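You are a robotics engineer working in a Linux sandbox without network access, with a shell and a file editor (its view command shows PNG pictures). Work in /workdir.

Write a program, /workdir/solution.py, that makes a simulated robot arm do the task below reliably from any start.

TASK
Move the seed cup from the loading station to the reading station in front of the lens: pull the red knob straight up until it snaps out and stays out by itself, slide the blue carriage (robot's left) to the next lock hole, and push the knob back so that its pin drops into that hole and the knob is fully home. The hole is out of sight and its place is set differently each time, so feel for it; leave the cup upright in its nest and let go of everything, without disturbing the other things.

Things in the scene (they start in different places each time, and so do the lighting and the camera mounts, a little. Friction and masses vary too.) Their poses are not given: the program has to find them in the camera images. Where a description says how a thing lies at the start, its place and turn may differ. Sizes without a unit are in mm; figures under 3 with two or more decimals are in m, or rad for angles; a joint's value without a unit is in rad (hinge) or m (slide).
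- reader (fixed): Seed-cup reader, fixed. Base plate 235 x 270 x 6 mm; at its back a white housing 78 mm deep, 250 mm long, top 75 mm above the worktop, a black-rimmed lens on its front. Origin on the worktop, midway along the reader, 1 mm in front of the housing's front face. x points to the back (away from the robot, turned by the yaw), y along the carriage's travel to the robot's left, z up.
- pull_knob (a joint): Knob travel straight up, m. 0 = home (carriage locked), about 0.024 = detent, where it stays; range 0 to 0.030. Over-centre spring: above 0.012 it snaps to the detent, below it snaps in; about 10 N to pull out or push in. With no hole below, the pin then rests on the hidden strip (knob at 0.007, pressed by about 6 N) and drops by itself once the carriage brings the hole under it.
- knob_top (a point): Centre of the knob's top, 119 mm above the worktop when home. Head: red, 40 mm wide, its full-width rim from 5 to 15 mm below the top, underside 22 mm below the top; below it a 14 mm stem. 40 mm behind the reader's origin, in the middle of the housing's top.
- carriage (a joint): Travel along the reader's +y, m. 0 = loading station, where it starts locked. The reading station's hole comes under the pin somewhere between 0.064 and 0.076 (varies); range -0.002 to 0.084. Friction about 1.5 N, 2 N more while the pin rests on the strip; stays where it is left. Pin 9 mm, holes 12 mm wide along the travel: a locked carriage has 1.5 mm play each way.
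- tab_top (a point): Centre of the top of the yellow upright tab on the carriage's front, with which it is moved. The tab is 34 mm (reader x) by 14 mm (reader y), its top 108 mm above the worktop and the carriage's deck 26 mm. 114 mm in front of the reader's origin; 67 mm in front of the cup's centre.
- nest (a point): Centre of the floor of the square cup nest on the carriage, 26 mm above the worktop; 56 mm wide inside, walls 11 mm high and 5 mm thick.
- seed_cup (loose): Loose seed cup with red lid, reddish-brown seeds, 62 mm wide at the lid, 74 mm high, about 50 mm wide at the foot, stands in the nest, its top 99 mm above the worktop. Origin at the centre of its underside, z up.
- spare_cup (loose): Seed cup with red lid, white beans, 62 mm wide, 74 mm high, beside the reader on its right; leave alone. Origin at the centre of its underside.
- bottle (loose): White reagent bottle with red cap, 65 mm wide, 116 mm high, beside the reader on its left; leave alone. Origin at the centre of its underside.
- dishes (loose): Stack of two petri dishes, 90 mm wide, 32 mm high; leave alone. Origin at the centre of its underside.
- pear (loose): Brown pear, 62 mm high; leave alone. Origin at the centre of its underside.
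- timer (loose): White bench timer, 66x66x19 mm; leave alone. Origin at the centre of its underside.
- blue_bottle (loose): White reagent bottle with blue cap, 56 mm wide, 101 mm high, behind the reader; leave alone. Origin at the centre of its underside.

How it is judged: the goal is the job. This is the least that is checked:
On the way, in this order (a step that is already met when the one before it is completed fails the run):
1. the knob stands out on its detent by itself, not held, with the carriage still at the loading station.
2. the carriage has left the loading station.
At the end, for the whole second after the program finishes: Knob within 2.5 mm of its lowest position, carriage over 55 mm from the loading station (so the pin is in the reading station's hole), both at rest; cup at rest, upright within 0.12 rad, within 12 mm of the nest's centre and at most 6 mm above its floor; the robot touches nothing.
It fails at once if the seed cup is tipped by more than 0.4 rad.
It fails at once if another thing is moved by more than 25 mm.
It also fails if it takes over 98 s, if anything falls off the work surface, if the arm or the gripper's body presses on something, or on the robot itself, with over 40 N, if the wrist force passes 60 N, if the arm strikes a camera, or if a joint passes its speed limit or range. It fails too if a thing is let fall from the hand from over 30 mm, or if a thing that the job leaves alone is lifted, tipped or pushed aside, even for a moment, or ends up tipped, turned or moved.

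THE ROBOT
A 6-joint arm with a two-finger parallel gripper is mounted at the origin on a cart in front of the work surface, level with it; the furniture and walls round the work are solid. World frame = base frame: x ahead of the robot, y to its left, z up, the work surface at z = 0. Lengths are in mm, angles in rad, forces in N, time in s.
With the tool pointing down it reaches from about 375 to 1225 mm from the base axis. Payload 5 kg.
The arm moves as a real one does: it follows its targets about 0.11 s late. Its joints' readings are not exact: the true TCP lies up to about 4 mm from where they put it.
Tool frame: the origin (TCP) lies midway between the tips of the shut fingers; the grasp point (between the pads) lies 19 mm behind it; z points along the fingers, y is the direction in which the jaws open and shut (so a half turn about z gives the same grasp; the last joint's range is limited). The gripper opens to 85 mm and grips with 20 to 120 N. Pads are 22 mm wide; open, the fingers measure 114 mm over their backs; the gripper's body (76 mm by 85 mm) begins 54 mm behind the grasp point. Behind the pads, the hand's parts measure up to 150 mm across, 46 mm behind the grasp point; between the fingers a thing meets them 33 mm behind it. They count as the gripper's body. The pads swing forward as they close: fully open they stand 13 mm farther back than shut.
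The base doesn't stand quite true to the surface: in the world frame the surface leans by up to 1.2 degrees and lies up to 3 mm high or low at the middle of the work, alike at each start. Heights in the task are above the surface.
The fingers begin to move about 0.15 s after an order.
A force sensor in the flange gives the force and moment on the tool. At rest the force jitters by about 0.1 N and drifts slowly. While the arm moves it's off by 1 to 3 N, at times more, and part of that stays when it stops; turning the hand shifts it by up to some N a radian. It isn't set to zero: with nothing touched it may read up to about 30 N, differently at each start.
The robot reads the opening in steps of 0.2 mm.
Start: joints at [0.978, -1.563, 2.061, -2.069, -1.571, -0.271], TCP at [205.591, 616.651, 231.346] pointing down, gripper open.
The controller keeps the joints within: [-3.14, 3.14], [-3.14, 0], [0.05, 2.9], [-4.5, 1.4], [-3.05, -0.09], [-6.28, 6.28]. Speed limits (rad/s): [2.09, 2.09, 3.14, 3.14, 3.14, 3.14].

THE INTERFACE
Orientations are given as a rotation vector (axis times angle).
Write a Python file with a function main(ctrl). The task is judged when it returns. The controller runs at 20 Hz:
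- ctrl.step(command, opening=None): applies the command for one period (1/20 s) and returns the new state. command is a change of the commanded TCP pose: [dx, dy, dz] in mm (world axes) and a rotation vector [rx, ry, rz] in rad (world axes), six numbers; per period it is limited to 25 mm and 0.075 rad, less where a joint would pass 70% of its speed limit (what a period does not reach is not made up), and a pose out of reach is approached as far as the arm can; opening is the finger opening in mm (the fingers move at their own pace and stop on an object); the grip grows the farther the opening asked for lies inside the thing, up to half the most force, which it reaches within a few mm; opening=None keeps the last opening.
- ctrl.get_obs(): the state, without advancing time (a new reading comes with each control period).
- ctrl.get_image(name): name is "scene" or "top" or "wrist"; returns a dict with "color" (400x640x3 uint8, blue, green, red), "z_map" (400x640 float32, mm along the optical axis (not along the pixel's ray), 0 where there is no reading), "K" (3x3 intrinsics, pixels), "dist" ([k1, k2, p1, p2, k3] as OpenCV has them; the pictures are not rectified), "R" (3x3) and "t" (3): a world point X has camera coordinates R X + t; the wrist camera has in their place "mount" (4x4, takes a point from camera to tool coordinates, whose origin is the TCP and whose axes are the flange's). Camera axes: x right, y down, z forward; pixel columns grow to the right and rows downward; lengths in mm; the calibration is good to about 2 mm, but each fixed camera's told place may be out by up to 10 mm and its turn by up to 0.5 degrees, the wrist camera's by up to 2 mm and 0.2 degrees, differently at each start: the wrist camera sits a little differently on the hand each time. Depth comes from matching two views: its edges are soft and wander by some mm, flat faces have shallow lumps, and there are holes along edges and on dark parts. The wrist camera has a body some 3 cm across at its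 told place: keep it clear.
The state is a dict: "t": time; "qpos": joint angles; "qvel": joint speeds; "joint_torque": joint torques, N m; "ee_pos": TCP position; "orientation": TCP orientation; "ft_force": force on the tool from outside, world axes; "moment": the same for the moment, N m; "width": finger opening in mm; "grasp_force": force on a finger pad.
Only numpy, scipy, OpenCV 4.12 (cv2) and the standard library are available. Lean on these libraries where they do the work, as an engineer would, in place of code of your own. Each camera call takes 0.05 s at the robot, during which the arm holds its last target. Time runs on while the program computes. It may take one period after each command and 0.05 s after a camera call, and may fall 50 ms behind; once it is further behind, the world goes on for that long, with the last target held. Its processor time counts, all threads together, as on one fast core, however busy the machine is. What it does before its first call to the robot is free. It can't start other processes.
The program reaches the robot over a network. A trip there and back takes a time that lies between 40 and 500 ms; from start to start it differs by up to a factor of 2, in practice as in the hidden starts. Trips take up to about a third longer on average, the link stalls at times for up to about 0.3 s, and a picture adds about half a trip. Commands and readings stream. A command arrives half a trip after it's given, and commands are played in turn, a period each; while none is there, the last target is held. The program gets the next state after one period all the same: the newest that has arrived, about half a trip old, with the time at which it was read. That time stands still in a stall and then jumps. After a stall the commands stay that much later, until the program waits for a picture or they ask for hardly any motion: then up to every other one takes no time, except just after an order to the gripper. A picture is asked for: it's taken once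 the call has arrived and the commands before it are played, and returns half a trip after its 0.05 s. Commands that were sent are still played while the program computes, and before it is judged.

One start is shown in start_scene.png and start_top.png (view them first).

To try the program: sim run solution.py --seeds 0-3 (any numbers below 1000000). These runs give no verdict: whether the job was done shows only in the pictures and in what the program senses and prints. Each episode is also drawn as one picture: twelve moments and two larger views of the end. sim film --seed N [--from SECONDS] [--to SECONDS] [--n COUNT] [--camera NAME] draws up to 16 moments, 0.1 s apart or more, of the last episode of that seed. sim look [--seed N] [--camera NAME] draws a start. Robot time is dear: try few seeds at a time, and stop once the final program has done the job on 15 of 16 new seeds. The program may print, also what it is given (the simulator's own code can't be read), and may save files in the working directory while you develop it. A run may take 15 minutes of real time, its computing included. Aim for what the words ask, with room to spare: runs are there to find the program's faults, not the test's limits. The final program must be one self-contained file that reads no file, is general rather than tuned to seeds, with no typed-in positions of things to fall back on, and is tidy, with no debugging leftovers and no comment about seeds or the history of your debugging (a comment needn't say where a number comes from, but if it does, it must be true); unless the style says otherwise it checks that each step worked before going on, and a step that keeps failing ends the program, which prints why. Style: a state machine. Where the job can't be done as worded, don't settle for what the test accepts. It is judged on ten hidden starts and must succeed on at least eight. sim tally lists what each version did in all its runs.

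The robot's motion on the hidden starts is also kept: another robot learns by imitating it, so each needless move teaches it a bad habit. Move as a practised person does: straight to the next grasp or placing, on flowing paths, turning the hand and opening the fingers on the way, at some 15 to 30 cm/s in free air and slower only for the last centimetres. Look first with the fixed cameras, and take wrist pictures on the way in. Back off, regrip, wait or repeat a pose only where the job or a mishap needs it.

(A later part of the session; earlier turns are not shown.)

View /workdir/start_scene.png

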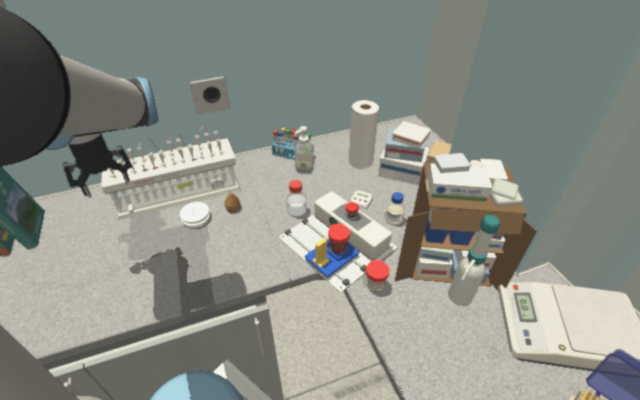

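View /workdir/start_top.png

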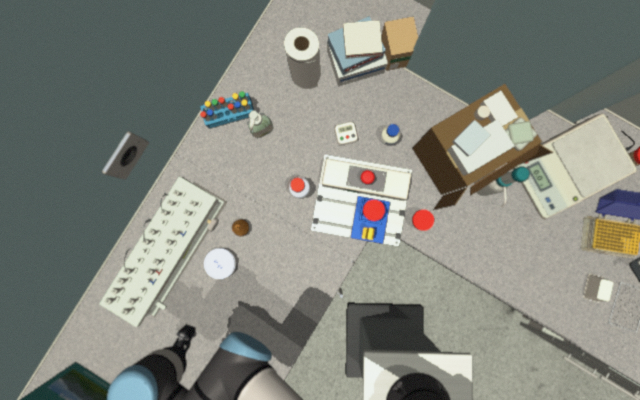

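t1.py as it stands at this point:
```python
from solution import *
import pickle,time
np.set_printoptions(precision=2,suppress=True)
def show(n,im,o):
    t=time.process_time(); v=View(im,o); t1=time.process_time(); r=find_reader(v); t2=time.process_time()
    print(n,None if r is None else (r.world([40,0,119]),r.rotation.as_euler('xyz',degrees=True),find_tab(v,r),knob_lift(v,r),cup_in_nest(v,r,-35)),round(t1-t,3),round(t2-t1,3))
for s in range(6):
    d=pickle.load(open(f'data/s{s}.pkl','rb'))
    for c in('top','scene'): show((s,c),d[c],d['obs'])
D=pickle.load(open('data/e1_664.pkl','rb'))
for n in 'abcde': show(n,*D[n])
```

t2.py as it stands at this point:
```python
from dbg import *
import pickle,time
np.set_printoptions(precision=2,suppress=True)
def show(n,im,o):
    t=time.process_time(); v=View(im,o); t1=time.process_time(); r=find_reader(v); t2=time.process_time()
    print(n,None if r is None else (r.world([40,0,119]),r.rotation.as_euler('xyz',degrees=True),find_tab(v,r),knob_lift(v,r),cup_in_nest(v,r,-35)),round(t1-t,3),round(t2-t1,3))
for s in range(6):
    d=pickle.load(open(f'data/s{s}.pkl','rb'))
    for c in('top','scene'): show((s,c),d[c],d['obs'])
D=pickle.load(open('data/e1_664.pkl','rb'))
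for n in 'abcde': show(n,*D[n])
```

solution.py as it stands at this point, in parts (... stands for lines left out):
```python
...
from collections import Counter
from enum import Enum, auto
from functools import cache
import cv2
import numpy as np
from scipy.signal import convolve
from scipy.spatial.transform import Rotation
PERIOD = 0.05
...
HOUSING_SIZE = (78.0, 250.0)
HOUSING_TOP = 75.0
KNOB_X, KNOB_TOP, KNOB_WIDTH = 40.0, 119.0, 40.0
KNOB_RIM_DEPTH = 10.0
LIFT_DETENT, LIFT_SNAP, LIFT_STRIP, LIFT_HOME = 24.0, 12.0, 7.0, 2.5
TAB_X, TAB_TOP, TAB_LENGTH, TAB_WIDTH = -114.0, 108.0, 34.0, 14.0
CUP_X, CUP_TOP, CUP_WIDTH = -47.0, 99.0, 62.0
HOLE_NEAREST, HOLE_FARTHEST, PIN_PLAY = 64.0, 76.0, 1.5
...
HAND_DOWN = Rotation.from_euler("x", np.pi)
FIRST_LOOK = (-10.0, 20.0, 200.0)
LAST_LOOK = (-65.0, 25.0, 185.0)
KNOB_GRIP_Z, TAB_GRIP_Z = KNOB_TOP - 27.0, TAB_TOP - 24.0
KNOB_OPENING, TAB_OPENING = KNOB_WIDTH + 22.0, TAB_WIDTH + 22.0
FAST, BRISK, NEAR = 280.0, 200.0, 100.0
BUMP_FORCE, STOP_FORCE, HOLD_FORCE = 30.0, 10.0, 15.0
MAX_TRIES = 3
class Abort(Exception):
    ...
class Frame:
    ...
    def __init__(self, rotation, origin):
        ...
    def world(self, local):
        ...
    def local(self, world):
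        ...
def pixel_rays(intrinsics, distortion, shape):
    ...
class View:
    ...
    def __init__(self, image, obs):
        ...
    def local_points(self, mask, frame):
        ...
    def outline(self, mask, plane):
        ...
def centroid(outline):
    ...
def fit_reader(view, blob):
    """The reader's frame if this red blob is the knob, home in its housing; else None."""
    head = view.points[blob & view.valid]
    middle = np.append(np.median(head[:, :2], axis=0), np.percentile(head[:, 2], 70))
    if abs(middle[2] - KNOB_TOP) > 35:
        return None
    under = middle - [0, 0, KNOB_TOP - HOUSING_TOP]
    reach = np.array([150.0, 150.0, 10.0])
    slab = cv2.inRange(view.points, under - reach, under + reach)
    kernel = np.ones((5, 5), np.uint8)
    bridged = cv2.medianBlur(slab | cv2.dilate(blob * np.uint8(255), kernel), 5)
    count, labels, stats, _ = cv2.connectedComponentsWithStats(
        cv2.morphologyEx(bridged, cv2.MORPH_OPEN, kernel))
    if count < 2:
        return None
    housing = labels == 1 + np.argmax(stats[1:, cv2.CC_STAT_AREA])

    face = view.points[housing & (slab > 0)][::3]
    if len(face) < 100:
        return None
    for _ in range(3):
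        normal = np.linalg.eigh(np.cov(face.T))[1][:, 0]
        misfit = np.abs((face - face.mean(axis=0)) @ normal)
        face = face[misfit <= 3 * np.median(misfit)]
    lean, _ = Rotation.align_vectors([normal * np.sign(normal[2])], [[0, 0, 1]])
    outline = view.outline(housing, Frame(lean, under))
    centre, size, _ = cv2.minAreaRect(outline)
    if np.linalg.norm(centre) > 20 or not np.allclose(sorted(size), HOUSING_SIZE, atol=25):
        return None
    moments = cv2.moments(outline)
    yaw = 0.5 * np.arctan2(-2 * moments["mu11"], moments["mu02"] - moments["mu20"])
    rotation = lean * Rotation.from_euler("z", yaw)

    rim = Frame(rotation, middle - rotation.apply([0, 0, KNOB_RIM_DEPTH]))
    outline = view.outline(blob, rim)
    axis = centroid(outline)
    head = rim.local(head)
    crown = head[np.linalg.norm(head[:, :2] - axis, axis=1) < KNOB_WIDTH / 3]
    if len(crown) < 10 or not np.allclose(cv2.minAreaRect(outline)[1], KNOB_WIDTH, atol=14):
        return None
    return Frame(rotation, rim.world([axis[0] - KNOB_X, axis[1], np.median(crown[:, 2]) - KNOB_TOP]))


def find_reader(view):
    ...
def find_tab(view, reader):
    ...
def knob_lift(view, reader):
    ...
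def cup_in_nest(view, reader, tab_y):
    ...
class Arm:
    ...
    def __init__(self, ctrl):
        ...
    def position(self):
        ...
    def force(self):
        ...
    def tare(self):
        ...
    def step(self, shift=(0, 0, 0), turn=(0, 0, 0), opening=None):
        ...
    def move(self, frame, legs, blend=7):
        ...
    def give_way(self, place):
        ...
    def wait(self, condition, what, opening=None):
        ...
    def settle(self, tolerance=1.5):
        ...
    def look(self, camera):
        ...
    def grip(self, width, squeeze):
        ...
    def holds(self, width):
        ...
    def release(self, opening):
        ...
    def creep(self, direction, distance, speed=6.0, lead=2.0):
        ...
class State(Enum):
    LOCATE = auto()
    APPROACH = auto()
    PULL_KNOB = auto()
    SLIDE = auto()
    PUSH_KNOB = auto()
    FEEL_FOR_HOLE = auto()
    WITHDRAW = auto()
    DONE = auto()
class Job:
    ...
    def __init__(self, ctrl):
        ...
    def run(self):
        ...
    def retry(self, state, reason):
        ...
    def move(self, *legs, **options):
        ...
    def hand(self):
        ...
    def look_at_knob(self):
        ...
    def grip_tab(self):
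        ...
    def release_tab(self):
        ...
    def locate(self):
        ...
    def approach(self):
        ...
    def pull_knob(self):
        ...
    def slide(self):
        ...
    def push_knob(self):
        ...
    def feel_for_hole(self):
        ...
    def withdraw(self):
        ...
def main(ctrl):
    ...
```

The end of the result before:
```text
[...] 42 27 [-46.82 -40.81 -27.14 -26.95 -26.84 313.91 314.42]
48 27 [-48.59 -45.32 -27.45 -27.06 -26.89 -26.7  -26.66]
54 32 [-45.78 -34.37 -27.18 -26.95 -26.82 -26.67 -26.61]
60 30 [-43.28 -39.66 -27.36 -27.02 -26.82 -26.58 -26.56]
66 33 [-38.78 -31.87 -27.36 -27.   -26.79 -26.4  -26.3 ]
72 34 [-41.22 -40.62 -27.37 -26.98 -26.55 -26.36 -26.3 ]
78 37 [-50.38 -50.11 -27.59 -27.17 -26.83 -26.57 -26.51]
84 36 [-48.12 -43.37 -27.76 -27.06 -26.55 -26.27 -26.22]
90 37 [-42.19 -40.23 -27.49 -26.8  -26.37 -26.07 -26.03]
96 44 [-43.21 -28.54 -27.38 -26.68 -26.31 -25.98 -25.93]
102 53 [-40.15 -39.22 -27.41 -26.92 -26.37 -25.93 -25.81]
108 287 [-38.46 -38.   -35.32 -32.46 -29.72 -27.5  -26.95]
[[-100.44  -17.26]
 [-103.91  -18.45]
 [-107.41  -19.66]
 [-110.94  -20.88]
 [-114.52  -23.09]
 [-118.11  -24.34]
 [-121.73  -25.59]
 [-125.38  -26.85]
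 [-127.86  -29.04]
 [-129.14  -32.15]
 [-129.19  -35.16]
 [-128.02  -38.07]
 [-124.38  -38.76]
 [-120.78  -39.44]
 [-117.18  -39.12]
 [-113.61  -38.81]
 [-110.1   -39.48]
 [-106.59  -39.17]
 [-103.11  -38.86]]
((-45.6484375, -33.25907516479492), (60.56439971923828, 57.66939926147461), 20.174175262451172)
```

```bash
cd /workdir; cat > ed.py <<'E'
def edit(*pairs):
    s=open('solution.py').read()
    for a,b in pairs:
        assert s.count(a)==1,a
        s=s.replace(a,b)
    open('solution.py','w').write(s)
E
python3 - <<'E'
from ed import edit
edit(("    if len(crown) < 10 or not np.allclose(cv2.minAreaRect(outline)[1], KNOB_WIDTH, atol=14):\n",
"    narrow, wide = sorted(cv2.minAreaRect(outline)[1])\n    if len(crown) < 10 or narrow < 0.7 * KNOB_WIDTH or wide > 1.7 * KNOB_WIDTH:\n"))
E
python3 t1.py | cut -c1-100
cat > run.sh <<'E'
cat solution.py hook.py > dev.py; sim run dev.py --seeds $1
E
cat > lg.py <<'E'
import pickle,sys,numpy as np
np.set_printoptions(precision=1,suppress=True,linewidth=200,floatmode='fixed')
log,ims=pickle.load(open(f'data/r_{sys.argv[1]}.pkl','rb'))
A,O=log[-1][5:7]
for s,o,tg,f0,op,_,_,l in log:
    if float(sys.argv[2])<=o['t']<=float(sys.argv[3]): print(s[:4],'%.2f'%o['t'],(tg-O)@A,(o['ee_pos']-O)@A,'F',(o['ft_force']-f0)@A,'%.0f %.1f %.0f'%(op,o['width'],o['grasp_force']))
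E
sh run.sh 1
```

```text
(0, 'top') (array([666.15, 166.69, 121.28]), array([ -0.24,   2.  , -10.11]), None, np.float64(-0.40
(0, 'scene') None 0.126 0.041
(1, 'top') (array([571.65, 221.71, 108.12]), array([ 1.04,  1.07, 22.82]), None, np.float64(0.169674
(1, 'scene') None 0.015 0.04
(2, 'top') (array([612.86, 159.67, 125.93]), array([ 0.37,  0.74, -6.67]), None, np.float64(-0.24596
(2, 'scene') (array([600.58, 167.17, 117.65]), array([-0.24, -1.6 , -8.43]), None, np.float64(0.0632
(3, 'top') (array([643.33, 199.25, 124.03]), array([-0.34, -0.37,  9.82]), None, np.float64(-0.11755
(3, 'scene') None 0.016 0.039
(4, 'top') (array([653.2 , 195.46, 111.76]), array([-0.27,  0.4 , -7.44]), None, np.float64(2.842170
(4, 'scene') None 0.014 0.033
(5, 'top') (array([608.29, 157.07, 108.91]), array([-0.87,  2.2 , -1.07]), None, np.float64(-0.14530
(5, 'scene') None 0.011 0.03
a (array([666.07, 161.52, 121.77]), array([ -0.27,   0.03, -10.37]), np.float64(-32.74721566667833),
b (array([663.72, 164.6 , 121.92]), array([-0.28, -0.05, -9.74]), np.float64(-32.60407150194475), np
c None 0.011 0.031
d None 0.01 0.045
e (array([667.21, 164.87, 121.88]), array([-0.26,  0.28, -9.91]), None, np.float64(-0.26919292258838
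seed 1: ran (17.89 s, 0.06 s of it while the program computed)
  peaks (forces smoothed over 0.04 s; joint_speed as a share of its limit): {'wrist_N': 17.18, 'joint_speed': 0.26}
  printed:
    Done: carriage locked 66.7 mm from the loading station, knob at -0.1 mm.
    tag 1762 origin [543.1 192.6   3.6] rpy [-0.32  0.22 22.23] load_y -32.84 pic0 t 0.175
    APPROACH       t=0.3 lift_in=0.0 F [-3. -1. -2.] [1. 3. 2.] grip 0
    PULL_KNOB      t=2.8 lift_in=0.0 F [ -8. -13. -10.] [ 5.  0. 13.] grip 47
    SLIDE          t=6.3 lift_in=23.0 F [-5. -3. -1.] [ 3.  1. 11.] grip 50
    PUSH_KNOB      t=9.4 lift_in=23.0 F [-4. -2. -1.] [ 2.  2. 10.] grip 4
    FEEL_FOR_HOLE  t=11.5 lift_in=6.4 F [ -6. -18.  -0.] [ 2.  1. 10.] grip 51
    WITHDRAW       t=15.3 lift_in=6.4 F [-1. -1. -2.] [1. 1. 1.] grip 0
seed 1 drawn, picture: /workdir/pics/film_9_1.png
1 run
```

```bash
cd /workdir; python3 lg.py 1762 3.8 18; python3 - <<'E'
s=open('solution.py').read()
s=s.replace('    if np.linalg.norm(centre) > 20 or','    print("   ",middle,centre,size)\n    if np.linalg.norm(centre) > 20 or').replace('    if len(crown) < 10 or','    print("    crown",len(crown),narrow,wide)\n    if len(crown) < 10 or')
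open('dbg.py','w').write(s)
E
python3 t2.py | head -24 | cut -c1-140
```

View /workdir/pics/film_9_1.png

```text
PULL 3.82 [40.0  0.7 92.2] [ 39.9   0.8 105.8] F [ 0.8 -0.5 -0.3] 62 61.9 0
PULL 3.87 [40.0  0.7 92.0] [ 39.9   0.8 101.2] F [-0.3 -0.3 -0.3] 62 61.9 0
PULL 3.92 [40.0  0.7 92.0] [39.9  0.8 97.4] F [-0.3  0.0 -0.6] 45 61.9 0
PULL 3.97 [40.0  0.7 92.0] [39.8  0.8 94.7] F [-0.1 -0.3 -0.9] 44 61.9 0
PULL 4.02 [40.0  0.7 92.0] [39.8  0.8 93.1] F [-0.2 -0.1 -0.2] 43 61.9 0
PULL 4.07 [40.0  0.7 92.0] [39.8  0.8 92.4] F [0.3 0.0 0.1] 42 61.9 0
PULL 4.12 [40.0  0.7 92.0] [39.9  0.8 92.1] F [ 0.3 -0.2  0.1] 41 61.9 0
PULL 4.17 [40.0  0.7 92.0] [39.9  0.8 92.0] F [ 0.0 -0.1 -0.2] 40 59.5 0
PULL 4.22 [40.0  0.7 92.0] [40.0  0.7 92.0] F [ 0.0 -0.4  0.0] 39 52.6 0
PULL 4.27 [40.0  0.7 92.0] [40.0  0.7 92.0] F [ 0.1 -0.3  0.0] 38 45.1 0
PULL 4.32 [40.0  0.7 92.0] [40.0  0.7 92.0] F [-0.1 -1.9  1.5] 37 42.2 1
PULL 4.37 [40.0  0.7 92.0] [40.1  0.5 92.1] F [-1.8 -6.6  4.3] 37 41.3 3
PULL 4.42 [40.0  0.7 92.0] [40.2  0.3 92.2] F [ -3.3 -10.6   5.7] 37 40.2 5
PULL 4.47 [40.0  0.6 92.0] [40.2  0.0 92.3] F [ -5.0 -12.7   6.8] 37 39.3 10
PULL 4.52 [40.0  0.6 92.0] [40.3 -0.1 92.4] F [ -6.6 -11.3   9.6] 37 38.6 26
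PULL 4.57 [40.0  0.5 92.0] [40.3 -0.1 92.5] F [ -8.3 -10.6  12.1] 37 38.0 45
PULL 4.62 [40.0  0.4 92.0] [40.3 -0.2 92.6] F [ -7.9 -10.5  11.4] 37 38.0 46
PULL 4.67 [40.0  0.4 92.0] [40.3 -0.2 92.6] F [ -7.9 -10.2  11.3] 37 38.0 46
PULL 4.72 [40.0  0.3 92.0] [40.3 -0.2 92.6] F [-7.7 -9.6 11.3] 37 38.0 46
PULL 4.77 [40.0  0.2 92.0] [40.3 -0.3 92.6] F [-7.6 -8.8 11.5] 37 38.0 46
PULL 4.82 [40.0  0.2 92.0] [40.3 -0.3 92.6] F [-7.5 -8.2 11.7] 37 38.0 46
PULL 4.87 [40.0  0.1 92.0] [40.3 -0.3 92.6] F [-7.5 -7.9 12.1] 37 38.0 46
PULL 4.92 [40.0  0.1 92.0] [40.3 -0.3 92.6] F [-7.6 -7.2 12.1] 37 38.0 46
PULL 4.97 [40.0  0.1 92.0] [40.3 -0.3 92.6] F [-7.8 -6.7 12.3] 37 38.0 46
PULL 5.01 [40.0  0.0 92.0] [40.3 -0.4 92.6] F [-7.8 -6.1 12.5] 37 38.0 46
PULL 5.07 [40.0 -0.0 92.0] [40.3 -0.4 92.6] F [-7.8 -5.9 12.8] 37 38.0 46
PULL 5.12 [40.0 -0.0 92.2] [40.3 -0.4 92.6] F [-7.5 -5.3 13.0] 37 38.0 46
PULL 5.17 [40.0 -0.0 93.2] [40.3 -0.4 92.6] F [-7.6 -4.7 12.9] 37 38.0 46
PULL 5.22 [40.0  0.0 95.2] [40.3 -0.4 92.6] F [-7.6 -4.4 13.3] 37 38.0 46
PULL 5.26 [40.0 -0.0 98.0] [40.3 -0.4 92.6] F [-7.2 -4.3 12.1] 37 38.0 46
PULL 5.32 [ 40.0  -0.0 101.0] [40.2 -0.4 92.7] F [-3.5 -5.3  3.7] 37 38.0 46
PULL 5.37 [ 40.0  -0.0 104.0] [40.0 -0.4 93.2] F [ 1.5 -6.6 -3.2] 37 38.0 46
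PULL 5.42 [ 40.0  -0.0 107.0] [39.9 -0.3 94.6] F [ 3.0 -7.2 -6.5] 37 38.0 46
PULL 5.47 [ 40.0  -0.0 110.0] [39.9 -0.3 96.7] F [ 4.2 -7.1 -9.2] 37 38.0 46
PULL 5.52 [ 40.0  -0.0 112.7] [39.9 -0.3 99.2] F [ 5.2 -6.9 -9.7] 37 38.0 46
PULL 5.57 [ 40.0  -0.0 114.7] [ 39.9  -0.3 102.1] F [ 5.2 -6.5 -7.3] 37 38.0 46
PULL 5.62 [ 40.0  -0.0 115.7] [ 40.0  -0.3 105.2] F [ 0.9 -4.9 -2.3] 37 38.0 47
PULL 5.67 [ 40.0  -0.0 116.0] [ 40.1  -0.3 108.3] F [-2.1 -4.9  3.2] 37 38.0 47
PULL 5.72 [ 40.0  -0.0 116.0] [ 40.1  -0.4 111.2] F [-4.4 -4.3  4.8] 62 38.0 47
PULL 5.77 [ 40.0  -0.0 116.0] [ 40.1  -0.4 113.5] F [-3.9 -4.7  4.2] 62 38.0 47
PULL 5.82 [ 40.0  -0.0 116.0] [ 40.1  -0.3 114.9] F [-3.1 -5.2  1.6] 62 38.0 47
PULL 5.86 [ 40.0  -0.0 116.0] [ 40.1  -0.3 115.6] F [-2.1 -5.6  0.5] 62 38.0 47
PULL 5.92 [ 40.0  -0.0 116.0] [ 40.1  -0.3 115.9] F [-1.3 -5.4 -0.4] 62 38.0 47
PULL 5.97 [ 40.0  -0.0 116.0] [ 40.1  -0.3 116.0] F [-1.2 -2.0 -0.5] 62 40.4 1
PULL 6.02 [ 40.0  -0.0 116.0] [ 40.0  -0.1 116.0] F [-0.3 -0.1 -0.2] 62 47.5 0
SLID 6.31 [ 39.6   0.0 116.1] [ 40.0   0.0 116.0] F [ 0.1 -0.2  0.3] 62 61.9 0
SLID 6.35 [ 38.0  -0.0 116.7] [ 40.0  -0.0 116.0] F [ 0.0 -0.2 -0.0] 62 61.9 0
SLID 6.41 [ 34.3  -0.0 118.0] [ 40.0  -0.0 116.0] F [-0.1 -0.1  0.2] 62 61.9 0
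SLID 6.46 [ 28.0   0.0 120.2] [ 39.9  -0.0 116.0] F [ 0.2 -0.0  0.0] 62 61.9 0
SLID 6.51 [ 19.5  -0.2 123.0] [ 39.4  -0.1 116.2] F [ 1.3 -0.6 -0.0] 62 61.9 0
SLID 6.56 [  9.2  -0.8 125.9] [ 37.8  -0.1 116.7] F [ 2.2  0.3 -0.1] 62 61.9 0
SLID 6.61 [ -2.4  -2.4 128.1] [ 34.5  -0.1 117.8] F [ 1.8 -0.1 -0.8] 62 61.9 0
SLID 6.66 [-15.1  -4.9 129.6] [ 29.1  -0.1 119.7] F [ 1.4 -0.4 -0.2] 36 61.9 0
SLID 6.71 [-28.7  -8.4 130.4] [ 21.7  -0.4 122.2] F [-1.0 -1.3  1.7] 36 61.9 0
SLID 6.76 [-42.7 -12.3 130.7] [ 13.1  -0.9 124.6] F [ 1.8 -0.5  1.1] 36 61.9 0
SLID 6.81 [-57.0 -16.4 131.0] [  3.0  -2.2 126.9] F [ 1.9  1.0 -0.4] 36 61.9 0
SLID 6.86 [-71.2 -20.5 131.2] [ -8.6  -4.3 128.7] F [2.5 0.9 0.6] 36 61.9 0
SLID 6.91 [-85.0 -24.5 131.1] [-21.4  -7.2 129.9] F [ 0.3  0.4 -0.1] 36 59.5 0
SLID 6.95 [-96.9 -27.9 129.3] [-32.7 -10.1 130.6] F [-0.5  1.2  1.1] 36 53.7 0
SLID 7.01 [-105.8  -30.5  125.2] [-49.0 -14.6 131.1] F [-0.2  0.1 -0.0] 36 45.1 0
SLID 7.06 [-111.2  -32.0  119.0] [-63.1 -18.6 131.3] F [ 0.5 -0.7  0.1] 36 37.5 0
SLID 7.11 [-113.5  -32.7  111.7] [-76.7 -22.5 131.1] F [0.3 1.4 1.5] 36 36.0 0
SLID 7.16 [-114.0  -32.8  104.6] [-89.0 -26.0 129.8] F [-0.5  1.4  1.2] 36 36.0 0
SLID 7.21 [-114.0  -32.8   98.7] [-98.9 -28.8 126.6] F [-1.7 -0.4  1.1] 36 36.0 0
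SLID 7.26 [-114.0  -32.8   93.8] [-106.0  -30.7  121.6] F [-1.2 -1.2  1.2] 36 36.0 0
SLID 7.31 [-114.0  -32.8   89.8] [-110.3  -31.9  115.3] F [-1.5 -0.8  1.4] 36 36.0 0
SLID 7.36 [-114.0  -32.8   86.8] [-112.5  -32.5  108.7] F [-1.6 -0.3  1.2] 36 36.0 0
SLID 7.41 [-114.0  -32.8   85.0] [-113.4  -32.7  102.5] F [-0.6 -0.7  0.8] 36 36.0 0
SLID 7.46 [-114.0  -32.8   84.2] [-113.9  -32.8   97.0] F [ 0.4 -0.5  1.0] 36 36.0 0
SLID 7.50 [-114.0  -32.8   84.0] [-113.9  -32.8   93.3] F [ 0.4 -0.4  1.2] 36 36.0 0
SLID 7.56 [-114.0  -32.8   84.0] [-114.1  -32.8   89.0] F [ 0.1 -0.6  0.1] 19 36.0 0
SLID 7.61 [-114.0  -32.8   84.0] [-114.2  -32.8   86.5] F [ 0.4 -0.0 -0.4] 18 36.0 0
SLID 7.66 [-114.0  -32.8   84.0] [-114.2  -32.8   85.1] F [ 0.1 -0.8  0.6] 17 36.0 0
SLID 7.71 [-114.0  -32.8   84.0] [-114.1  -32.8   84.4] F [ 0.9 -0.4  0.7] 16 36.0 0
SLID 7.76 [-114.0  -32.8   84.0] [-114.1  -32.8   84.1] F [ 0.8 -0.8  1.2] 15 36.0 0
SLID 7.81 [-114.0  -32.8   84.0] [-114.1  -32.8   84.0] F [ 1.0 -0.4  1.1] 14 33.5 0
SLID 7.86 [-114.0  -32.8   84.0] [-114.0  -32.8   84.0] F [ 0.9 -0.6  1.0] 13 26.4 0
SLID 7.90 [-114.0  -32.8   84.0] [-114.0  -32.8   84.0] F [ 0.8 -0.5  1.1] 12 20.2 0
SLID 7.96 [-114.0  -32.8   84.0] [-114.0  -32.9   84.0] F [ 0.7 -0.8  1.0] 12 16.2 0
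SLID 8.01 [-114.0  -32.8   84.0] [-114.0  -32.9   84.0] F [ 1.0 -0.3  1.3] 12 15.1 0
SLID 8.06 [-114.0  -32.8   84.0] [-113.9  -32.9   84.1] F [0.8 0.0 1.4] 12 14.2 0
SLID 8.10 [-114.0  -32.8   84.0] [-113.9  -32.9   84.1] F [-3.5 -0.6  8.2] 12 13.5 22
SLID 8.16 [-114.0  -32.6   84.0] [-113.9  -33.0   84.1] F [-5.2  0.6 11.0] 12 13.1 49
SLID 8.21 [-114.0  -31.8   84.0] [-113.9  -32.9   84.2] F [-3.9 -0.0  8.6] 12 13.1 50
SLID 8.26 [-114.0  -29.9   84.0] [-113.9  -32.9   84.2] F [-3.7 -0.3  8.4] 12 13.1 50
SLID 8.31 [-114.0  -26.7   84.0] [-113.9  -32.9   84.2] F [-3.5 -0.9  8.1] 12 13.1 50
SLID 8.36 [-114.0  -22.5   84.0] [-113.9  -32.7   84.2] F [-3.4 -2.7  6.7] 12 13.1 50
SLID 8.41 [-114.0  -17.6   84.0] [-113.9  -32.1   84.2] F [-3.4 -2.6  6.8] 12 13.1 50
SLID 8.46 [-114.0  -12.5   84.0] [-113.9  -30.6   84.2] F [-4.1 -3.0  6.5] 12 13.1 50
SLID 8.51 [-114.0   -7.4   84.0] [-113.9  -28.1   84.2] F [-4.2 -3.4  6.7] 12 13.1 50
SLID 8.56 [-114.0   -2.3   84.0] [-113.9  -24.6   84.2] F [-4.4 -2.9  6.9] 12 13.1 50
SLID 8.61 [-114.0    2.7   84.0] [-113.9  -20.2   84.2] F [-4.0 -2.0  6.7] 12 13.1 50
SLID 8.66 [-114.0    7.8   84.0] [-113.9  -15.5   84.2] F [-4.3 -2.5  6.7] 12 13.1 50
SLID 8.71 [-114.0   12.9   84.0] [-113.8  -10.5   84.2] F [-3.7 -3.0  7.0] 12 13.1 50
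SLID 8.76 [-114.0   17.8   84.0] [-113.8   -5.5   84.2] F [-3.0 -2.8  6.9] 12 13.1 50
SLID 8.81 [-114.0   22.1   84.0] [-113.8   -0.4   84.2] F [-3.1 -3.2  7.4] 12 13.1 50
SLID 8.86 [-114.0   25.3   84.0] [-113.8    4.7   84.2] F [-3.4 -3.2  8.0] 12 13.1 50
SLID 8.91 [-114.0   27.2   84.0] [-113.8    9.8   84.3] F [-3.9 -2.8  6.3] 12 13.1 50
SLID 8.96 [-114.0   28.0   84.0] [-113.8   14.6   84.3] F [-2.9 -1.7  6.6] 12 13.1 50
SLID 9.01 [-114.0   28.2   84.0] [-113.7   19.0   84.3] F [-1.8 -2.2  5.8] 12 13.1 50
SLID 9.06 [-114.0   28.2   84.0] [-113.7   22.6   84.3] F [-0.5 -2.1  6.1] 36 13.1 50
SLID 9.11 [-114.0   28.2   84.0] [-113.7   25.2   84.3] F [-1.4 -2.0  6.1] 36 13.1 50
SLID 9.16 [-114.0   28.2   84.0] [-113.7   26.7   84.3] F [-0.7 -2.0  6.5] 36 13.1 50
SLID 9.21 [-114.0   28.2   84.0] [-113.7   27.5   84.3] F [-0.8 -1.9  6.6] 36 13.1 50
SLID 9.25 [-114.0   28.2   84.0] [-113.7   27.8   84.3] F [-0.6 -1.9  6.3] 36 13.1 50
SLID 9.31 [-114.0   28.2   84.0] [-113.8   28.0   84.2] F [ 0.7 -0.4  0.3] 36 15.5 0
SLID 9.36 [-114.0   28.2   84.0] [-113.9   28.1   84.1] F [ 0.3 -0.5  0.7] 36 22.6 0
PUSH 9.41 [-114.0   28.2   84.4] [-114.0   28.2   84.0] F [ 0.5 -0.3  0.8] 36 30.2 0
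PUSH 9.46 [-114.0   28.2   86.1] [-114.0   28.2   84.0] F [ 0.5 -0.6  0.4] 36 35.5 0
PUSH 9.51 [-114.0   28.2   90.0] [-114.0   28.2   84.0] F [ 0.4 -0.5  0.6] 36 36.0 0
PUSH 9.56 [-114.0   28.2   96.6] [-114.0   28.2   84.1] F [ 0.7 -0.5  0.7] 36 36.0 0
PUSH 9.61 [-113.5   28.1  105.1] [-114.1   28.2   84.4] F [ 0.4 -0.2  0.4] 36 36.0 0
PUSH 9.66 [-111.4   27.7  114.1] [-114.2   28.2   85.8] F [ 0.5 -0.9 -0.3] 36 36.0 0
PUSH 9.71 [-106.5   26.7  122.1] [-114.3   28.2   88.8] F [ 0.8  0.1 -0.5] 36 36.0 0
PUSH 9.76 [-98.3  25.1 128.3] [-114.2   28.2   93.9] F [ 0.2 -0.5 -0.7] 0 36.0 0
PUSH 9.81 [-87.3  22.9 133.0] [-113.7   28.1  100.9] F [ 0.2 -0.9  0.5] 0 36.0 0
PUSH 9.86 [-74.7  20.5 136.9] [-111.8   27.8  109.0] F [-0.6 -0.7 -0.0] 0 36.0 0
PUSH 9.91 [-61.6  17.9 140.5] [-107.8   27.0  116.9] F [-1.6  0.0  0.6] 0 36.0 0
PUSH 9.96 [-48.5  15.4 144.2] [-101.2   25.7  123.8] F [-1.8  0.0  0.1] 0 36.0 0
PUSH 10.01 [-35.5  12.8 147.8] [-92.0  23.9 129.6] F [-0.6  0.0  1.2] 0 33.5 0
PUSH 10.06 [-22.4  10.2 151.4] [-80.8  21.7 134.4] F [0.4 0.3 1.2] 0 26.4 0
PUSH 10.11 [ -9.3   7.7 155.1] [-68.6  19.2 138.5] F [ 0.0 -0.3  1.4] 0 18.9 0
PUSH 10.16 [  3.4   5.2 158.4] [-55.8  16.7 142.3] F [-0.7 -0.5  1.2] 0 11.5 0
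PUSH 10.21 [ 14.8   3.1 160.8] [-42.9  14.2 146.0] F [-0.1 -1.3  1.4] 0 4.0 0
PUSH 10.26 [ 23.9   1.5 161.6] [-29.8  11.6 149.6] F [ 0.8 -1.2  2.1] 0 0.2 0
PUSH 10.31 [ 30.4   0.5 160.5] [-16.8   9.1 153.2] F [ 1.4 -1.8  0.9] 0 0.0 0
PUSH 10.36 [ 34.5   0.1 157.8] [ -4.1   6.6 156.5] F [ 1.6 -1.0  1.1] 0 0.0 0
PUSH 10.41 [ 37.0   0.0 154.4] [  7.7   4.3 159.2] F [ 1.0 -1.0  0.9] 0 0.0 0
PUSH 10.46 [ 38.6  -0.0 151.1] [ 17.8   2.5 160.6] F [ 1.9 -0.8  1.7] 0 0.0 0
PUSH 10.51 [ 39.5  -0.0 148.4] [ 25.7   1.2 160.5] F [ 1.9 -1.6  0.9] 0 0.0 0
PUSH 10.56 [ 39.9  -0.0 146.1] [ 31.2   0.4 158.8] F [ 0.9 -1.1  0.5] 0 0.0 0
PUSH 10.61 [ 40.0  -0.0 144.1] [ 34.9   0.1 156.1] F [ 1.8 -1.1  0.2] 0 0.0 0
PUSH 10.66 [ 40.0  -0.0 142.2] [ 37.2  -0.0 153.0] F [ 0.4 -0.6  0.8] 0 0.0 0
PUSH 10.71 [ 40.0  -0.0 140.2] [ 38.6  -0.0 150.2] F [ 0.5 -0.7  1.1] 0 0.0 0
PUSH 10.76 [ 40.0  -0.0 138.3] [ 39.3  -0.0 147.6] F [ 0.3 -0.1  0.0] 0 0.0 0
PUSH 10.81 [ 40.0  -0.0 136.3] [ 39.7  -0.0 145.4] F [0.5 0.0 0.5] 0 0.0 0
PUSH 10.86 [ 40.0  -0.0 134.4] [ 39.9  -0.0 143.3] F [0.9 0.3 1.2] 0 0.0 0
PUSH 10.91 [ 40.0  -0.0 132.5] [ 40.0  -0.0 141.3] F [ 0.7 -0.1  0.9] 0 0.0 0
PUSH 10.96 [ 40.0  -0.0 130.8] [ 40.0  -0.0 139.4] F [-1.9  1.0  6.7] 0 0.0 3
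PUSH 11.01 [ 40.0  -0.0 129.6] [ 40.1  -0.0 137.6] F [-3.5  1.3  8.5] 0 0.0 4
PUSH 11.06 [ 40.0  -0.0 128.9] [ 40.1  -0.0 135.7] F [-4.3  2.4  9.7] 0 0.0 4
PUSH 11.11 [ 40.0  -0.0 128.6] [ 40.1   0.0 133.9] F [-3.9  2.2  8.6] 0 -0.0 4
PUSH 11.16 [ 40.0  -0.0 128.5] [ 40.1   0.0 132.2] F [-2.5  1.5  6.3] 0 -0.0 3
PUSH 11.20 [ 40.0  -0.0 128.5] [ 40.1   0.1 130.9] F [-1.6  1.4  4.7] 0 -0.0 2
PUSH 11.26 [ 40.0  -0.0 128.5] [ 40.0   0.1 129.6] F [0.3 0.6 1.6] 0 -0.0 1
FEEL 11.54 [ 39.6   0.0 128.6] [ 40.0   0.0 128.5] F [ 0.6 -0.5  0.8] 36 0.0 0
FEEL 11.58 [ 38.0   0.0 129.2] [ 40.0   0.0 128.5] F [ 0.8 -0.8  0.9] 36 0.0 0
FEEL 11.64 [ 34.3  -0.0 130.5] [ 40.0  -0.0 128.5] F [ 0.8 -0.7  0.8] 36 0.0 0
FEEL 11.68 [ 28.0   0.0 132.7] [ 39.9  -0.0 128.5] F [ 0.5 -0.9  0.6] 36 0.0 0
FEEL 11.74 [ 19.5   0.1 135.5] [ 39.5  -0.0 128.7] F [ 1.3 -0.7  0.5] 36 0.0 0
FEEL 11.79 [  9.2   0.7 138.0] [ 38.2  -0.0 129.1] F [ 1.5 -0.4  0.2] 36 3.6 0
FEEL 11.84 [ -2.4   2.0 139.7] [ 35.2  -0.1 130.1] F [ 1.4 -1.1  1.0] 36 10.9 0
FEEL 11.89 [-15.1   4.2 140.2] [ 30.1  -0.1 131.8] F [2.3 0.4 0.9] 36 18.2 0
FEEL 11.93 [-28.7   7.2 139.7] [ 24.4   0.0 133.8] F [ 2.2 -1.0  1.2] 36 24.6 0
FEEL 11.99 [-42.8  10.6 138.6] [ 14.0   0.5 136.6] F [ 2.0 -1.9  0.2] 36 33.3 0
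FEEL 12.04 [-57.0  14.1 137.2] [  3.4   1.5 138.6] F [ 2.4 -0.9  0.9] 36 36.0 0
FEEL 12.09 [-71.3  17.6 135.9] [ -8.4   3.2 139.7] F [ 2.5 -1.0 -0.1] 36 36.0 0
FEEL 12.13 [-85.0  21.0 134.2] [-19.1   5.3 139.9] F [ 1.6 -0.6  0.3] 36 36.0 0
FEEL 12.19 [-96.9  23.9 131.2] [-34.9   8.7 139.2] F [0.6 0.8 1.9] 36 36.0 0
FEEL 12.24 [-105.8   26.1  126.1] [-49.0  12.1 138.2] F [ 1.1 -0.2  1.2] 36 36.0 0
FEEL 12.29 [-111.2   27.5  119.3] [-63.1  15.5 136.9] F [ 1.1 -0.9  1.2] 36 36.0 0
FEEL 12.34 [-113.5   28.0  111.7] [-76.7  18.9 135.2] F [ 0.9 -1.2  0.6] 36 36.0 0
FEEL 12.39 [-114.0   28.2  104.6] [-89.0  22.0 132.5] F [-0.0 -1.0  1.5] 36 36.0 0
FEEL 12.43 [-114.0   28.2   98.7] [-97.5  24.1 129.0] F [-1.5 -1.0  2.2] 36 36.0 0
FEEL 12.49 [-114.0   28.2   93.8] [-106.1   26.3  122.4] F [-1.7  0.4  2.0] 36 36.0 0
FEEL 12.54 [-114.0   28.2   89.8] [-110.4   27.3  115.6] F [-1.1  0.1  1.2] 36 36.0 0
FEEL 12.59 [-114.0   28.2   86.8] [-112.6   27.9  108.8] F [0.7 0.5 0.6] 36 36.0 0
FEEL 12.64 [-114.0   28.2   85.0] [-113.5   28.1  102.5] F [ 0.3 -0.0  0.9] 36 36.0 0
FEEL 12.69 [-114.0   28.2   84.2] [-113.9   28.2   97.1] F [-0.1 -0.0  0.8] 36 36.0 0
FEEL 12.74 [-114.0   28.2   84.0] [-114.0   28.2   92.6] F [-0.3 -0.6  1.3] 36 36.0 0
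FEEL 12.79 [-114.0   28.2   84.0] [-114.1   28.2   89.0] F [-0.1 -0.5  0.3] 19 36.0 0
FEEL 12.84 [-114.0   28.2   84.0] [-114.2   28.2   86.5] F [ 1.1 -0.4  0.4] 18 36.0 0
FEEL 12.89 [-114.0   28.2   84.0] [-114.2   28.2   85.1] F [ 0.9 -0.5  0.3] 17 36.0 0
FEEL 12.94 [-114.0   28.2   84.0] [-114.1   28.2   84.4] F [ 0.9 -0.2  0.6] 16 36.0 0
FEEL 12.99 [-114.0   28.2   84.0] [-114.1   28.2   84.1] F [ 0.8 -0.7  0.7] 15 36.0 0
FEEL 13.04 [-114.0   28.2   84.0] [-114.1   28.2   84.0] F [ 0.6 -0.5  0.9] 14 33.5 0
FEEL 13.09 [-114.0   28.2   84.0] [-114.0   28.2   84.0] F [ 0.8 -0.4  0.6] 13 26.4 0
FEEL 13.13 [-114.0   28.2   84.0] [-114.0   28.2   84.0] F [ 0.5 -0.7  1.1] 12 20.2 0
FEEL 13.19 [-114.0   28.2   84.0] [-114.0   28.2   84.0] F [ 0.5 -0.5  0.7] 12 16.2 0
FEEL 13.24 [-114.0   28.2   84.0] [-114.0   28.2   84.0] F [ 0.5 -0.7  1.0] 12 15.1 0
FEEL 13.29 [-114.0   28.2   84.0] [-114.0   28.1   84.0] F [ 0.2 -2.0  0.7] 12 14.2 1
FEEL 13.34 [-114.0   28.2   84.0] [-114.0   28.0   84.0] F [-3.4 -1.6  6.4] 12 13.5 24
FEEL 13.39 [-114.0   28.5   84.0] [-114.0   28.0   84.1] F [-6.1 -1.1 10.3] 12 13.1 49
FEEL 13.44 [-114.0   28.8   84.0] [-114.0   28.0   84.1] F [-4.5 -1.7  7.8] 12 13.1 50
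FEEL 13.49 [-114.0   29.1   84.0] [-114.0   28.0   84.1] F [-4.1 -1.7  7.6] 12 13.1 50
FEEL 13.54 [-114.0   29.4   84.0] [-114.0   28.1   84.1] F [-4.1 -2.9  7.3] 12 13.1 50
FEEL 13.59 [-114.0   29.7   84.0] [-114.0   28.2   84.1] F [-4.1 -3.9  6.8] 12 13.1 50
FEEL 13.64 [-114.0   30.0   84.0] [-114.0   28.4   84.1] F [-4.1 -3.6  6.5] 12 13.1 50
FEEL 13.69 [-114.0   30.3   84.0] [-114.0   28.7   84.1] F [-4.0 -3.5  6.6] 12 13.1 50
FEEL 13.74 [-114.0   30.6   84.0] [-114.0   29.0   84.1] F [-3.9 -3.5  6.7] 12 13.1 50
FEEL 13.79 [-114.0   30.9   84.0] [-114.0   29.3   84.1] F [-3.7 -3.3  6.1] 12 13.1 50
FEEL 13.84 [-114.0   31.2   84.0] [-114.0   29.6   84.1] F [-3.9 -3.3  5.9] 12 13.1 50
FEEL 13.89 [-114.0   31.5   84.0] [-114.0   29.9   84.1] F [-4.1 -3.2  6.1] 12 13.1 50
FEEL 13.94 [-114.0   31.8   84.0] [-114.0   30.2   84.1] F [-4.1 -3.1  5.9] 12 13.1 50
FEEL 13.99 [-114.0   32.1   84.0] [-114.0   30.5   84.1] F [-3.7 -3.4  6.3] 12 13.1 50
FEEL 14.04 [-114.0   32.4   84.0] [-114.0   30.8   84.1] F [-4.0 -3.4  6.6] 12 13.1 50
FEEL 14.09 [-114.0   32.7   84.0] [-114.0   31.1   84.1] F [-4.0 -3.0  6.7] 12 13.1 50
FEEL 14.14 [-114.0   33.0   84.0] [-114.0   31.5   84.1] F [-4.8  1.1  9.6] 12 13.1 51
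FEEL 14.19 [-114.0   33.3   84.0] [-114.0   31.8   84.1] F [-4.2 -2.2  8.0] 12 13.1 50
FEEL 14.24 [-114.0   33.6   84.0] [-114.0   32.0   84.1] F [-4.2 -1.8  7.7] 12 13.1 50
FEEL 14.29 [-114.0   33.9   84.0] [-114.0   32.3   84.1] F [-4.4 -1.6  7.8] 12 13.1 50
FEEL 14.34 [-114.0   34.2   84.0] [-114.0   32.6   84.1] F [-4.8 -1.9  7.7] 12 13.1 50
FEEL 14.39 [-114.0   34.5   84.0] [-114.0   32.9   84.1] F [-4.9 -2.1  7.5] 12 13.1 50
FEEL 14.43 [-114.0   34.8   84.0] [-114.0   33.2   84.1] F [-4.8 -1.8  7.1] 12 13.1 50
FEEL 14.49 [-114.0   35.1   84.0] [-114.0   33.5   84.1] F [-4.7 -1.8  7.5] 12 13.1 50
FEEL 14.54 [-114.0   35.4   84.0] [-114.0   33.8   84.1] F [-4.5 -1.7  7.4] 12 13.1 50
FEEL 14.59 [-114.0   35.7   84.0] [-114.0   34.1   84.1] F [-4.3 -1.7  7.3] 12 13.1 50
FEEL 14.64 [-114.0   36.0   84.0] [-114.0   34.4   84.1] F [-4.4 -1.7  7.6] 12 13.1 50
FEEL 14.69 [-114.0   36.3   84.0] [-114.0   34.7   84.1] F [-4.3 -2.4  7.2] 12 13.1 50
FEEL 14.74 [-114.0   36.6   84.0] [-114.0   35.0   84.2] F [-4.1 -5.7  6.0] 12 13.1 50
FEEL 14.79 [-114.0   36.9   84.0] [-114.0   35.1   84.2] F [-3.7 -8.5  4.6] 12 13.1 50
FEEL 14.84 [-114.0   37.1   84.0] [-113.9   35.3   84.2] F [ -3.4 -10.6   3.6] 12 13.1 50
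FEEL 14.89 [-114.0   33.8   84.0] [-113.9   35.5   84.2] F [ -3.3 -13.2   2.1] 12 13.1 50
FEEL 14.94 [-114.0   33.8   84.0] [-113.9   35.7   84.2] F [ -3.6 -15.4   1.1] 36 13.1 50
FEEL 14.98 [-114.0   33.8   84.0] [-113.9   35.8   84.2] F [ -3.2 -17.8   0.4] 36 13.1 50
FEEL 15.03 [-114.0   33.8   84.0] [-113.9   35.6   84.2] F [ -2.7 -13.4   1.2] 36 13.1 50
FEEL 15.09 [-114.0   33.8   84.0] [-114.0   34.7   84.1] F [-5.5 -1.8  8.9] 36 13.1 51
FEEL 15.14 [-114.0   33.8   84.0] [-114.0   34.3   84.1] F [-6.0  0.4 10.5] 36 13.1 51
FEEL 15.19 [-114.0   33.8   84.0] [-114.0   34.0   84.1] F [-0.2 -0.8 -0.0] 36 15.5 0
FEEL 15.24 [-114.0   33.8   84.0] [-114.0   33.9   84.0] F [ 0.4 -0.4  0.4] 36 22.6 0
WITH 15.28 [-114.0   33.8   84.4] [-114.0   33.9   84.0] F [ 0.2 -0.5  0.2] 36 28.9 0
WITH 15.34 [-114.0   33.8   86.3] [-114.0   33.8   84.0] F [ 0.4 -0.5  0.2] 36 35.5 0
WITH 15.39 [-114.0   33.8   90.7] [-114.0   33.8   84.0] F [ 0.2 -0.5  0.3] 36 36.0 0
WITH 15.44 [-113.8   33.8   97.9] [-114.0   33.8   84.1] F [ 0.5 -0.6  0.5] 36 36.0 0
WITH 15.49 [-112.8   33.6  107.1] [-114.1   33.9   84.5] F [ 0.4 -0.7 -0.1] 36 36.0 0
WITH 15.54 [-110.5   33.2  117.0] [-114.2   33.9   86.0] F [ 0.3 -0.2 -1.0] 36 36.0 0
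WITH 15.59 [-106.7   32.5  126.6] [-114.3   33.9   89.3] F [-0.3 -0.1 -1.6] 36 36.0 0
WITH 15.64 [-101.5   31.6  135.4] [-114.1   33.9   94.9] F [-0.6 -0.3 -1.9] 36 36.0 0
WITH 15.69 [-95.6  30.5 143.8] [-113.2   33.7  102.6] F [-0.3  0.1 -1.7] 36 36.0 0
WITH 15.74 [-89.5  29.4 152.0] [-111.2   33.4  111.5] F [-0.2  1.1 -1.2] 36 36.0 0
WITH 15.79 [-83.4  28.3 160.3] [-108.0   32.8  120.8] F [-0.2  0.1 -0.3] 36 36.0 0
WITH 15.84 [-77.5  27.2 168.2] [-103.6   32.0  129.9] F [-0.8 -0.7 -0.2] 36 36.0 0
WITH 15.89 [-72.3  26.3 175.1] [-98.4  31.0 138.7] F [-0.3 -0.2 -0.8] 36 36.0 0
WITH 15.94 [-68.5  25.6 180.3] [-92.6  30.0 147.2] F [ 1.0 -1.4  0.2] 36 36.0 0
WITH 15.99 [-66.2  25.2 183.4] [-86.7  28.9 155.4] F [-0.2 -0.7  0.3] 36 36.0 0
WITH 16.04 [-65.2  25.0 184.7] [-80.8  27.8 163.4] F [ 0.3 -0.5 -0.4] 36 36.0 0
WITH 16.09 [-65.0  25.0 185.0] [-75.5  26.8 170.7] F [-0.4 -1.0  0.3] 36 36.0 0
WITH 16.14 [-65.0  25.0 185.0] [-71.1  26.0 176.6] F [ 0.1 -0.5  0.7] 36 36.0 0
WITH 16.19 [-65.0  25.0 185.0] [-68.0  25.4 180.8] F [ 0.5 -0.3  1.0] 36 36.0 0
WITH 16.24 [-65.0  25.0 185.0] [-66.2  25.1 183.3] F [1.0 0.4 1.0] 36 36.0 0
WITH 16.29 [-65.0  25.0 185.0] [-65.3  25.0 184.4] F [0.8 0.1 0.7] 36 36.0 0
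    [664.6  168.01 121.15] (0.4109916687011719, -1.0575180053710938) (244.99090576171875, 76.17401123046875)
    crown 71 35.9171257019043 36.370174407958984
(0, 'top') (array([666.15, 166.69, 121.28]), array([ -0.24,   2.  , -10.11]), None, np.float64(-0.4022178281152833), False) 0.133 0.024
    [642.53 356.78 119.91] (26.650859832763672, -115.37983703613281) (85.5248794555664, 84.79669952392578)
    [654.02 161.3  121.24] (6.475666046142578, -3.7337799072265625) (250.37045288085938, 107.62834930419922)
(0, 'scene') None 0.081 0.032
    [571.24 222.7  107.8 ] (-0.4785337448120117, -1.6295928955078125) (75.60295104980469, 246.0853271484375)
    crown 72 35.850379943847656 40.039215087890625
(1, 'top') (array([571.65, 221.71, 108.12]), array([ 1.04,  1.07, 22.82]), None, np.float64(0.1696742490847143), False) 0.021 0.02
    [436.27 359.9  114.77] (113.5296859741211, -93.47750854492188) (78.77696990966797, 111.36093139648438)
    [577.19 207.14 115.72] (14.848529815673828, 3.4253387451171875) (121.56555938720703, 242.24107360839844)
(1, 'scene') None 0.013 0.037
    [612.59 160.36 125.61] (-2.0677642822265625, 0.8824310302734375) (245.08245849609375, 76.07781219482422)
    crown 68 37.18813705444336 37.3630485534668
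(2, 'top') (array([612.86, 159.67, 125.93]), array([ 0.37,  0.74, -6.67]), None, np.float64(-0.24596570793245576), False) 0.016 0.025
    [551.52 364.1  115.46] (49.713722229003906, -113.31429290771484) (86.05083465576172, 78.19854736328125)
    [593.79 162.22 117.4 ] (9.835357666015625, -1.71868896484375) (251.74911499023438, 102.69434356689453)
    crown 41 34.40861892700195 41.13127136230469
(2, 'scene') (array([600.58, 167.17, 117.65]), array([-0.24, -1.6 , -8.43]), None, np.float64(0.06328208000014968), False) 0.012 0.029
    [643.03 200.24 124.02] (-3.081789016723633, 0.8482589721679688) (75.33131408691406, 242.0079345703125)
    crown 68 34.21170425415039 34.37103271484375
(3, 'top') (array([643.33, 199.25, 124.03]), array([-0.34, -0.37,  9.82]), None, np.float64(-0.11755458486548775), False) 0.012 0.025
    [535.65 384.36 110.72] (89.26512145996094, -103.11395263671875) (86.37397003173828, 91.09598541259766)
    [638.24 205.86 113.21] (16.930370330810547, -0.5326385498046875) (117.31207275390625, 248.4133758544922)
```

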